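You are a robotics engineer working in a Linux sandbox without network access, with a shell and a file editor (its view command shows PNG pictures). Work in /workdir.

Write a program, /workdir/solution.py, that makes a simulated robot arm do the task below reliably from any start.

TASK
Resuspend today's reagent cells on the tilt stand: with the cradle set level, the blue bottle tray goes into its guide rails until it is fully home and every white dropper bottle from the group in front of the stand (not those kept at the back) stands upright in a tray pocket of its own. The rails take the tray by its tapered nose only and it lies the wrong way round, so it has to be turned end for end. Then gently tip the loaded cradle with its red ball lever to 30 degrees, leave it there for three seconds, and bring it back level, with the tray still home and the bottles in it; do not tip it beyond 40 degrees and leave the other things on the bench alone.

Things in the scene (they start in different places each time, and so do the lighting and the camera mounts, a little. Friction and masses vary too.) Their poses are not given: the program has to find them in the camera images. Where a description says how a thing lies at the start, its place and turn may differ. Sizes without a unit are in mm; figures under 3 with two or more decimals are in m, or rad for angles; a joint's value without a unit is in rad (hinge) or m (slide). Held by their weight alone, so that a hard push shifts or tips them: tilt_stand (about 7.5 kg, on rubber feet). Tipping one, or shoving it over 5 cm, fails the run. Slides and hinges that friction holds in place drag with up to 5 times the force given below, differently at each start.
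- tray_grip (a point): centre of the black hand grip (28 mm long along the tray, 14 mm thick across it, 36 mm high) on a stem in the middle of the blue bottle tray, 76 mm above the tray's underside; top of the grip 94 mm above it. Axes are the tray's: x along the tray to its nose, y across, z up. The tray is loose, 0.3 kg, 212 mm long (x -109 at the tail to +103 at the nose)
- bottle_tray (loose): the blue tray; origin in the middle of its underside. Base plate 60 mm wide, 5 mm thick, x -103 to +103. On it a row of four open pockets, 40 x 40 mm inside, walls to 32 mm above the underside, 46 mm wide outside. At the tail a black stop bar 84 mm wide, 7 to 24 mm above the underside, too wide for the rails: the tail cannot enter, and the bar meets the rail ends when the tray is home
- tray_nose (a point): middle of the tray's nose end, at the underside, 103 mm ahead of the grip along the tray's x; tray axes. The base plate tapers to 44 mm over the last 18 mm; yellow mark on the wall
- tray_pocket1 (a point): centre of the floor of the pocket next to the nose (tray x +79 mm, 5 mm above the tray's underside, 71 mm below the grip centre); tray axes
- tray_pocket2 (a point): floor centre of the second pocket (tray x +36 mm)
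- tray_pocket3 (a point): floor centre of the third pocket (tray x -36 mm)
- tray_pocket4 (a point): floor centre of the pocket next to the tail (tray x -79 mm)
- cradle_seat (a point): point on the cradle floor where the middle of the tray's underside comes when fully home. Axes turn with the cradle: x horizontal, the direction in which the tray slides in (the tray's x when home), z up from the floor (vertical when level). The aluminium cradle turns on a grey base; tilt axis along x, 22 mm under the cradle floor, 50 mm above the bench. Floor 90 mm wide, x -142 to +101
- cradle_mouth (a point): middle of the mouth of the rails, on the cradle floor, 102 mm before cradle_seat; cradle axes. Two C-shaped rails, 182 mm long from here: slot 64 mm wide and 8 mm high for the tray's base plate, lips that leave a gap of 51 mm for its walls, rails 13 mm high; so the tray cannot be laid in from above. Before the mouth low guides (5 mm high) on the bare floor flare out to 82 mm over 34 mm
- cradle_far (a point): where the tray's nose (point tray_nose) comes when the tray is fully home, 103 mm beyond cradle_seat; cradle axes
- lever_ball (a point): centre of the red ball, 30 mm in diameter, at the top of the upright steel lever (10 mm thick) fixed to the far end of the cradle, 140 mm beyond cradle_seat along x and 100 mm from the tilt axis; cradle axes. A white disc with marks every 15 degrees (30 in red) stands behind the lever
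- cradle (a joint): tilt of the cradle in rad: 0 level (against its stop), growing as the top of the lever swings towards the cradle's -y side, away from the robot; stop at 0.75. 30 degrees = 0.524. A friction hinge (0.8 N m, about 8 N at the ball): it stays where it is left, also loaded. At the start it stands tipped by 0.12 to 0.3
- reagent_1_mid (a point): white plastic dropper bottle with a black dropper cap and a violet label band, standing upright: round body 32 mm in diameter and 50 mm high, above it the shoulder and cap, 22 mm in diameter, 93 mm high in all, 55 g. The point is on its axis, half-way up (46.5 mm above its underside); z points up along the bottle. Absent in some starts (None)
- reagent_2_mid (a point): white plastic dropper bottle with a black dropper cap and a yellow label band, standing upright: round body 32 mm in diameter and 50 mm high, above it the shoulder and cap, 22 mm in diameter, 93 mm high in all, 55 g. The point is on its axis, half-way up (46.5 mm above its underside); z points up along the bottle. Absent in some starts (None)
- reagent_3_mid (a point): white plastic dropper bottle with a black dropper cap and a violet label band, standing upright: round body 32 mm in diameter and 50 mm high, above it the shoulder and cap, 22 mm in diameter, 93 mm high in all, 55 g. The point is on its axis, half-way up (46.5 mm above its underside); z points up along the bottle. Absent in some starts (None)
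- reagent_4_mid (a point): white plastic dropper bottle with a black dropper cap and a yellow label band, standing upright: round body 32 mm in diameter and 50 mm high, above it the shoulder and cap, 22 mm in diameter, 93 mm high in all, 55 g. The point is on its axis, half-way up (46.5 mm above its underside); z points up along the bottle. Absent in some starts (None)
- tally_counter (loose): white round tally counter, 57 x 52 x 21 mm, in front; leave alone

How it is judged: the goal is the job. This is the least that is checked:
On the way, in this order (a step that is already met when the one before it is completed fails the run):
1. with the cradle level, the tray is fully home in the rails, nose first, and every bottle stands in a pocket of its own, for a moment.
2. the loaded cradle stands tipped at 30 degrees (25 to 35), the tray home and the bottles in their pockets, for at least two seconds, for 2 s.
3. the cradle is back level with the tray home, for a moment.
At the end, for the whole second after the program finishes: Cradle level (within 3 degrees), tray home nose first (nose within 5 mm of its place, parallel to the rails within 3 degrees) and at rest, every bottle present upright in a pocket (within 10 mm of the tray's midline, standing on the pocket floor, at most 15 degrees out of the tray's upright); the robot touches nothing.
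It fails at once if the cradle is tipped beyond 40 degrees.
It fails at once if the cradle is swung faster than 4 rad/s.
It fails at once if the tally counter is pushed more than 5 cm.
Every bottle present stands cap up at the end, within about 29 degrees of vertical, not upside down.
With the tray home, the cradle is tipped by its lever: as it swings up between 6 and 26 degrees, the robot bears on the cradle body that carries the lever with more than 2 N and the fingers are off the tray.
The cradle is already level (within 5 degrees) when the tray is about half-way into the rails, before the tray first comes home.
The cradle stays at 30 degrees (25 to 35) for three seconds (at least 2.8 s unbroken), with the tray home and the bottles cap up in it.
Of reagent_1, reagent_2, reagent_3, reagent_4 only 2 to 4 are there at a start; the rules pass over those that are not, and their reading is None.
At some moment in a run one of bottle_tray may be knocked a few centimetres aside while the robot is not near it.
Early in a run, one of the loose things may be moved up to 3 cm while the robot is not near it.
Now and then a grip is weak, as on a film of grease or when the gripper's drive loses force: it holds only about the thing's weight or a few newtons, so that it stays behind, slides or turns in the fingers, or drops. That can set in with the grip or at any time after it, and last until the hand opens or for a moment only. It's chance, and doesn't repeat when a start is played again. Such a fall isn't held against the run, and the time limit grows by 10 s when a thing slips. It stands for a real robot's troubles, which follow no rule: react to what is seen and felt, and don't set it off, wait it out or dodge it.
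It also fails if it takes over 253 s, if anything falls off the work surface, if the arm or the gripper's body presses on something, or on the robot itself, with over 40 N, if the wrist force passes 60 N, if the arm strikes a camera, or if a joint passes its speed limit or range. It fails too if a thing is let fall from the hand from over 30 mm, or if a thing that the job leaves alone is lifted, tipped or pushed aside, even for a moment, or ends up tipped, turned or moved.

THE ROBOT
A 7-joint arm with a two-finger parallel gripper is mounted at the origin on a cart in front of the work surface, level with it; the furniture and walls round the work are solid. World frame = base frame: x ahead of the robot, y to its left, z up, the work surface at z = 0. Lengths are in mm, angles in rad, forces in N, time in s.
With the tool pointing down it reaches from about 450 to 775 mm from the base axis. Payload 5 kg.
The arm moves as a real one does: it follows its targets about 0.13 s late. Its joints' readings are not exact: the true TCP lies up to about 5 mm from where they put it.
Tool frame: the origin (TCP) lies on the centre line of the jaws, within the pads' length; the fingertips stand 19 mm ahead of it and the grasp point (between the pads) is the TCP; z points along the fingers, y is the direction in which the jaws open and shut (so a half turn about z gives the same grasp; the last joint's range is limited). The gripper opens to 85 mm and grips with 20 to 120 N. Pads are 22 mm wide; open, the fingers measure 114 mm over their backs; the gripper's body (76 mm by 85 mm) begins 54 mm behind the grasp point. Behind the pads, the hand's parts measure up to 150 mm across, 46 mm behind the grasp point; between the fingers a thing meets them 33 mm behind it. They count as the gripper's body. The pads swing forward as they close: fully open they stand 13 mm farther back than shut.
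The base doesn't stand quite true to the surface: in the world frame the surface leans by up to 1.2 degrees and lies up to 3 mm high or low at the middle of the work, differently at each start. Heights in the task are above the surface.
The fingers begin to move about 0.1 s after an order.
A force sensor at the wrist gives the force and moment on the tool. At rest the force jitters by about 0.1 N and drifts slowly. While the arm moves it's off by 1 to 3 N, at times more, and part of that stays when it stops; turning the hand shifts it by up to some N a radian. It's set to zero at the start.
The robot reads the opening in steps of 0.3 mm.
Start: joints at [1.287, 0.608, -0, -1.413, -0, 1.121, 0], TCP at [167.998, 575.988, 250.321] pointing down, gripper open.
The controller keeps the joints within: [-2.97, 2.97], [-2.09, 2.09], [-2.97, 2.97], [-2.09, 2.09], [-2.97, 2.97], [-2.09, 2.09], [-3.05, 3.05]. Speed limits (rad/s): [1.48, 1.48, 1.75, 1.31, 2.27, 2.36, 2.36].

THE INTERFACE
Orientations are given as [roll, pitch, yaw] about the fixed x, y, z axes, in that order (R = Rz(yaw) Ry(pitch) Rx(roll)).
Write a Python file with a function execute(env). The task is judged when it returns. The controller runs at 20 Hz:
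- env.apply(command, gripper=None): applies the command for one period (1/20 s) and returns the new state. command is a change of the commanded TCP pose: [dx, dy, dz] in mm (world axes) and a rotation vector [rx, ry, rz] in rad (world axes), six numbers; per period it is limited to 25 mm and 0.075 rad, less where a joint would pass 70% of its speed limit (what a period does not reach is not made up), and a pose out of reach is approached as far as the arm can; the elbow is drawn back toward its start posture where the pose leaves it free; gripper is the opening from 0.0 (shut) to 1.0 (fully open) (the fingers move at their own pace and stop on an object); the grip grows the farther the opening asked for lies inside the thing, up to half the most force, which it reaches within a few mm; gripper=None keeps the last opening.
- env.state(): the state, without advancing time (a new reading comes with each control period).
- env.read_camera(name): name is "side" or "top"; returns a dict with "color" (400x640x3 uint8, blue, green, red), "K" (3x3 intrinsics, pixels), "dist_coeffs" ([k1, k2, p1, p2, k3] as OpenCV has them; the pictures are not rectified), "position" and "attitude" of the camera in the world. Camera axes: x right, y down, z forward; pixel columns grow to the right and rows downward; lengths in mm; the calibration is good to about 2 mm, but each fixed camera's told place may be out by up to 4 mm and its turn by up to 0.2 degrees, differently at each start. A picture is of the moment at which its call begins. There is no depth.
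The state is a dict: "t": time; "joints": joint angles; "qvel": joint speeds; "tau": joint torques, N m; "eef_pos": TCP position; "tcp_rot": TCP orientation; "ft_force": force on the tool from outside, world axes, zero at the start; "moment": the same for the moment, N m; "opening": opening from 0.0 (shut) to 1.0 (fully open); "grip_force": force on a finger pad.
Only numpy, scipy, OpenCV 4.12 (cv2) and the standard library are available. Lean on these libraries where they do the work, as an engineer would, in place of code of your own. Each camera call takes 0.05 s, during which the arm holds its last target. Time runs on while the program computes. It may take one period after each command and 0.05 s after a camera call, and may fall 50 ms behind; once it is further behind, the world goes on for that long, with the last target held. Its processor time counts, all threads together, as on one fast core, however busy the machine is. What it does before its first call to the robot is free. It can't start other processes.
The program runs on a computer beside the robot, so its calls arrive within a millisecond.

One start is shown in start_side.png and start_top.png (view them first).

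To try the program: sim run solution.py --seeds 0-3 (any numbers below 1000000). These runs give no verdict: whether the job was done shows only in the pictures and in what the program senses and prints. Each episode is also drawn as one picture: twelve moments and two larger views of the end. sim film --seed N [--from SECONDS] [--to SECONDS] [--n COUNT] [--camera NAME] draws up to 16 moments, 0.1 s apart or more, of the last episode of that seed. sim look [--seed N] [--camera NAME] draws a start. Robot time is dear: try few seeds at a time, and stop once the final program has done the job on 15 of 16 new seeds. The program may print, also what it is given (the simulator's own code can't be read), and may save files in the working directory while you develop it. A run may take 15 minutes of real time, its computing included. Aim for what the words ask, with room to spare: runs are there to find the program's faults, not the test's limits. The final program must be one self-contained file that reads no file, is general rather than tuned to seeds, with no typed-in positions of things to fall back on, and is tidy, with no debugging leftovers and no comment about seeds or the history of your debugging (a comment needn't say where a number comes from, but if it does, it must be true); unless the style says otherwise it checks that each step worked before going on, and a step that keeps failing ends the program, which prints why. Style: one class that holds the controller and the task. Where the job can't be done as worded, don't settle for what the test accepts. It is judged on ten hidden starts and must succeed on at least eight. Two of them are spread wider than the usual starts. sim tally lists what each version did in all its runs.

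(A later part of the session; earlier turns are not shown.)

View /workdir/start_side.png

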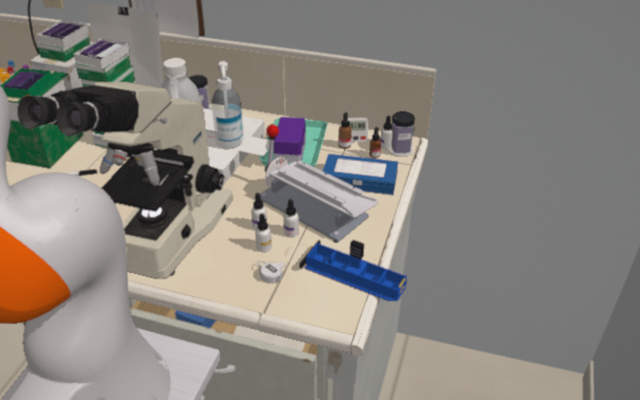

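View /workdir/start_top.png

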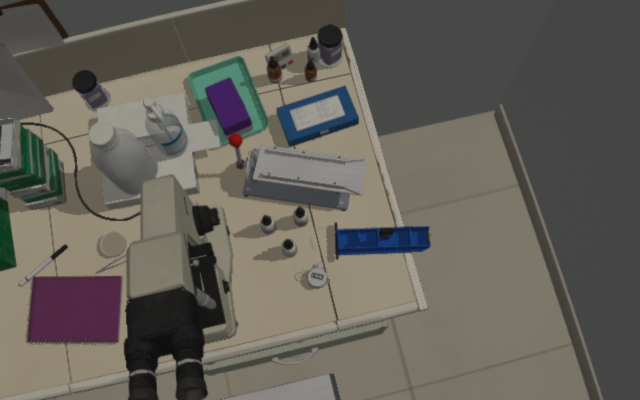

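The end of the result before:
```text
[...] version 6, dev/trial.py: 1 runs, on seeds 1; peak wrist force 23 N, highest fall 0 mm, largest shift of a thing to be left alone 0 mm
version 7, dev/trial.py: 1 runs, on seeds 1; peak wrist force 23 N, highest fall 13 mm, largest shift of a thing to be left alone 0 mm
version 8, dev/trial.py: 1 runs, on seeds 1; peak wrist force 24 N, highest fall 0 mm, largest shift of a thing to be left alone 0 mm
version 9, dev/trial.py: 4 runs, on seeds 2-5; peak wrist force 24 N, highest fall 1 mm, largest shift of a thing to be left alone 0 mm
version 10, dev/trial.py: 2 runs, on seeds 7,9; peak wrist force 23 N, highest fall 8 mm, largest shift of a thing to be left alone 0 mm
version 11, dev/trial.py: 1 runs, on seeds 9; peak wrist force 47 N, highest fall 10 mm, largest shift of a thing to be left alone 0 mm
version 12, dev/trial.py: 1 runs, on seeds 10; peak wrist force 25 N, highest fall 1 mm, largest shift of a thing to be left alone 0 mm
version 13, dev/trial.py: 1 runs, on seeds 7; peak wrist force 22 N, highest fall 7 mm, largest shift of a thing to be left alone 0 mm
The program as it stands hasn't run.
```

```bash
cd /workdir && sed -n 1000,1210p solution.py; cat dev/cov.py
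```

```text

        for along, across in RIM_SEARCH:
            blocked(X, along)
            if blocked(Y, across):
                self.move(np.r_[target[:2], self.pos[2]])
                self.touch(-Z, 8, speed=7)
                return True
            if self.touch(-Z, self.pos[2] - target[2] - 3, speed=16) is None:
                self.touch(-Z, 10, speed=7)
            if self.pos[2] < target[2] + 20 or not self.holds(CAP_WIDTH):
                return True
            self.move(self.pos + 3 * Z)
            self.wait(0.15)
        return False

    def load_bottle(self, tray, pocket, bases, others):
        across = np.clip(to_local(self.stand, to_world(tray, pocket * X))[1], -1.5, 1.5)
        target = to_world(self.stand, [self.home + pocket, across, POCKET_FLOOR]) + CAP_HELD * Z
        skew = 18 * DEG if pocket == POCKETS[0] else 0
        base, picking, placing = self.plan_loading(target, skew, bases, others)
        cap = base + CAP_HELD * Z
        self.jaws = 42
        self.move(np.r_[base[:2], 200], picking, settle=False)
        self.move(cap + 45 * Z, speed=130, settle=False)
        if not (self.move(cap, speed=50, guard=7) and self.grip(CAP_WIDTH)):
            return
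        self.rise(target[2] + 58, speed=140)
        if not self.holds(CAP_WIDTH):
            return
        before = target + 58 * Z + self.stand[1].apply(60 * Y)
        self.move(before, placing, speed=160)
        self.look(["side"])
        now = self.find_tray_in_rails(("side",))
        if now and to_local(tray, now[0])[0] < -5:
            knock = self.stand[1].apply(to_local(tray, now[0]) * X)
            target, before = target + knock, before + knock
            self.move(before, settle=False)
        if not self.holds(CAP_WIDTH):
            return
        if self.move(target + 56 * Z, speed=70, guard=7) and self.lower_bottle(target):
            return
        self.rise(before[2] + 12, speed=60)
        self.move(before + 12 * Z, speed=90, settle=False)
        self.move(np.r_[cap[:2], self.pos[2]], picking, speed=160)
        self.move(cap + 35 * Z, speed=90)
        self.touch(-Z, 42, speed=12)

    def grasps(self, bottle, along, width, others):
        """Hand poses that grip a fallen bottle, as (merit, pose, angle to the bottle's axis)."""
        point, axis = bottle[0] + along * bottle[1], bottle[1]
        points, jaws = self.obstacles(others), width + 13
        points = np.vstack([points, points - 30 * Z])
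        tips = grid((-PAD, PAD), (-jaws / 2 - 8, jaws / 2 + 8), [TIP - 2])
        height = point[2] - self.above_bench(point)[2]
        for lean, turn in grid(range(3, 64, 8), range(0, 360, 15)) * DEG:
            tilted = hand_rotation(polar(lean, turn))
            across = np.cross(Z, tilted.apply(axis, inverse=True))
            outward = unit(np.cross(tilted.apply(across), axis))
            angle = np.arccos(np.clip(-tilted.apply(Z) @ axis, -1, 1))
            yaw = np.arctan2(across[0], across[1])
            attitudes = [polar(lean, turn, self.reachable(yaw + flip, point)) for flip in (0, np.pi)]
            lowest = height + hand_rotation(attitudes[0]).apply(tips)[:, 2].min()
            for back in np.arange(max(0, 1.5 - lowest) / max(outward[2], 0.1), 0.42 * width, 4):
                pos = point + back * outward
                room = self.hand_room(pos, attitudes[0], jaws, points)
                if room > 2:
                    for attitude in attitudes:
                        yield min(room, 10) - 0.5 * back, (pos, attitude), angle
                    break

    def plan_righting(self, bottle, others):
        """How to stand a fallen bottle in the tray's berth, or lay it there with its cap to hand.

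        Returns the width gripped, and the hand's poses for taking the bottle and for leaving it.
        """
        spot = self.above_bench(self.berth[0])
        heading = bearing(spot) + 100 * DEG
        options = []
        for merit, taking, angle in self.grasps(bottle, CAP_HELD - 3, CAP_WIDTH, others):
            if angle < 70 * DEG:
                spin = 0 if hand_rotation(taking[1]).apply(X) @ bottle[1] > 0 else -np.pi
                leaving = spot + (CAP_HELD - 3) * Z, leaning(heading, angle, spin)
                options.append((merit - 4 * abs(angle - 50 * DEG) + 0.3 * spin, taking,
                                (CAP_WIDTH, taking, leaving)))
        plan = self.roomiest(options)
        if plan:
            return plan
        taking = self.roomiest([(merit - 6 * abs(angle - np.pi / 2), pose, pose) for
                                merit, pose, angle in self.grasps(bottle, 30, BODY_WIDTH, others)])
        if taking is None:
            raise RuntimeError("a bottle has fallen where the hand cannot get at it")
        pos, attitude = taking
        height = pos[2] - bottle[0][2] + BODY_WIDTH / 2
        options = []
        for askew in np.arange(-180, 180, 20) * DEG:
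            turn = heading + np.pi + askew - bearing(bottle[1])
            leaving = spot + height * Z, polar(np.hypot(*attitude[:2]), bearing(attitude) + turn,
                                               self.reachable(attitude[2] + turn, spot))
            options.append((-15 * askew ** 2, leaving, leaving))
        return BODY_WIDTH, taking, self.roomiest(options) or taking

    def right_bottle(self, bottle, others):
        width, (pos, taking), (spot, leaving) = self.plan_righting(bottle, others)
        height = max(pos[2] + 70, 200)
        self.jaws = width + 13
        self.move(np.r_[pos[:2], height + 20], taking, settle=False)
        self.move(pos + 36 * Z, speed=110)
        self.touch(-Z, 36, speed=10, threshold=3.5)
        if not self.grip(width):
            return
        self.rise(height, speed=120)
        self.move(np.r_[spot[:2], height], leaving, speed=160, settle=False)
        if self.holds(width):
            self.move(spot + 25 * Z, speed=110)
            self.touch(-Z, 35, speed=8)

    # ------------------------------------------------------------------ the job

    def count(self, step, limit=4):
        self.tries[step] += 1
        if self.tries[step] > limit:
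            raise RuntimeError(f"could not {step} in {limit} tries")

    def survey(self):
        """Find the things, level the cradle and fix the stand's place; returns the bottle count."""
        self.look()
        ball, pixels = self.find_ball()
        self.align_cameras(ball, pixels)
        self.stand, _ = self.find_stand(ball)
        self.note_backdrop()
        self.cross_over()
        self.stand, tilt = self.find_stand(self.calibrate(ball, pixels))
        tray = self.find_tray()
        self.berth = tray[0], Rotation.from_rotvec(heading_of(tray) % np.pi * Z)
        while True:
            self.count("level the cradle", 6)
            self.level_cradle(tilt)
            self.feel_pitch()
            self.park()
            ball, _ = self.find_ball()
            self.stand, tilt = self.find_stand(ball)
            if tilt < 3 * DEG:
                break
        self.level_reading = tilt
        self.stand = ball - self.stand[1].apply(BALL), self.stand[1]
        total = len(self.find_standing_bottles())
        if not 0 < total <= len(POCKETS):
            raise RuntimeError(f"{total} bottles are seen in front of the stand")
        return total

    def tend_bottles(self, tray, bases, filled, missing):
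        """Load the next bottle, or pick up one that has fallen."""
        placed = [to_world(tray, [x, 0, POCKET_FLOOR]) for x in filled]
        fallen = self.find_fallen_bottle(bases + placed) if len(bases) < missing else None
        if fallen and (not bases or to_local(self.stand, fallen[0])[2] > -10):
            self.count("stand a fallen bottle up")
            self.right_bottle(fallen, [(base, Z) for base in bases + placed])
            self.set_jaws(46)
        elif bases:
            self.count(f"load bottle {len(filled) + 1}")
            pocket = [x for x in POCKETS if x not in filled][-missing]
            self.load_bottle(tray, pocket, bases, [(b, Z) for b in placed] + [fallen] * bool(fallen))
            self.set_jaws(36)
        else:
            raise RuntimeError("a bottle is missing and is not to be seen on the bench")

    def run(self):
        total = self.survey()
        while True:
            tilt = self.track_stand()
            tray = self.find_tray_in_rails()
            filled = self.filled_pockets(tray) if tray else []
            bases = self.find_standing_bottles()
            if tray:
                total = min(max(total, len(filled) + len(bases)), len(POCKETS))
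            if tilt > 1.5 * DEG:
                self.count("level the cradle", 6)
                self.level_cradle(tilt)
            elif tray is None:
                self.count("put the tray into the rails", 5)
                self.insert_tray(self.find_tray())
                self.set_jaws(40)
            elif not self.is_home(tray):
                self.count("push the tray home", 5)
                self.tipped = False
                self.push_tray_home(tray)
            elif len(filled) < total:
                self.tipped = False
                self.tend_bottles(tray, bases, filled, total - len(filled))
            elif not self.tipped:
                self.count("tip the cradle", 3)
                self.tip_cradle()
            else:
                return total
            self.park()


def execute(env):
    try:
        total = TiltStandJob(env).run()
    except RuntimeError as reason:
        print(f"Stopped: {reason}.")
    else:
        print(f"Done: {total} bottles were tipped to 30 degrees and the cradle is level again.")
from lg import *
d=run(93859); j=job(d,0.2); t=j.find_tray(); j.berth=(t[0],Rotation.from_rotvec(heading_of(t)*Z))
for P in [(430,-70),(400,-160),(500,-90),(470,-200),(440,-280),(340,-250),(320,-100),(540,-50),(430,-340)]:
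    o=[]
    for a in range(0,360,45):
        ax=polar(1,a*DEG); b=j.above_bench(np.array([*P,0.]),16)-40*ax; t0=time.time()
        try:
            w,tk,lv=j.plan_righting((b,ax),[]); R=hand_rotation(lv[1])*hand_rotation(tk[1]).inv(); n=R.apply(ax)
            assert abs(hand_rotation(tk[1]).apply(Y)@ax)<.02,'jaw'
            assert (n[2]>.999 if w==22 else abs(n[2])<.02),n
            o.append(f"{a}:{'UP' if w==22 else 'lay'} l{np.hypot(*tk[1][:2])/DEG:.0f} r{j.arm_room(*tk):.0f},{j.arm_room(*lv):.0f} {time.time()-t0:.1f}s")
        except RuntimeError: o.append(f'{a}:-- {time.time()-t0:.1f}s')
    print(P,*o,sep=' | ')
```

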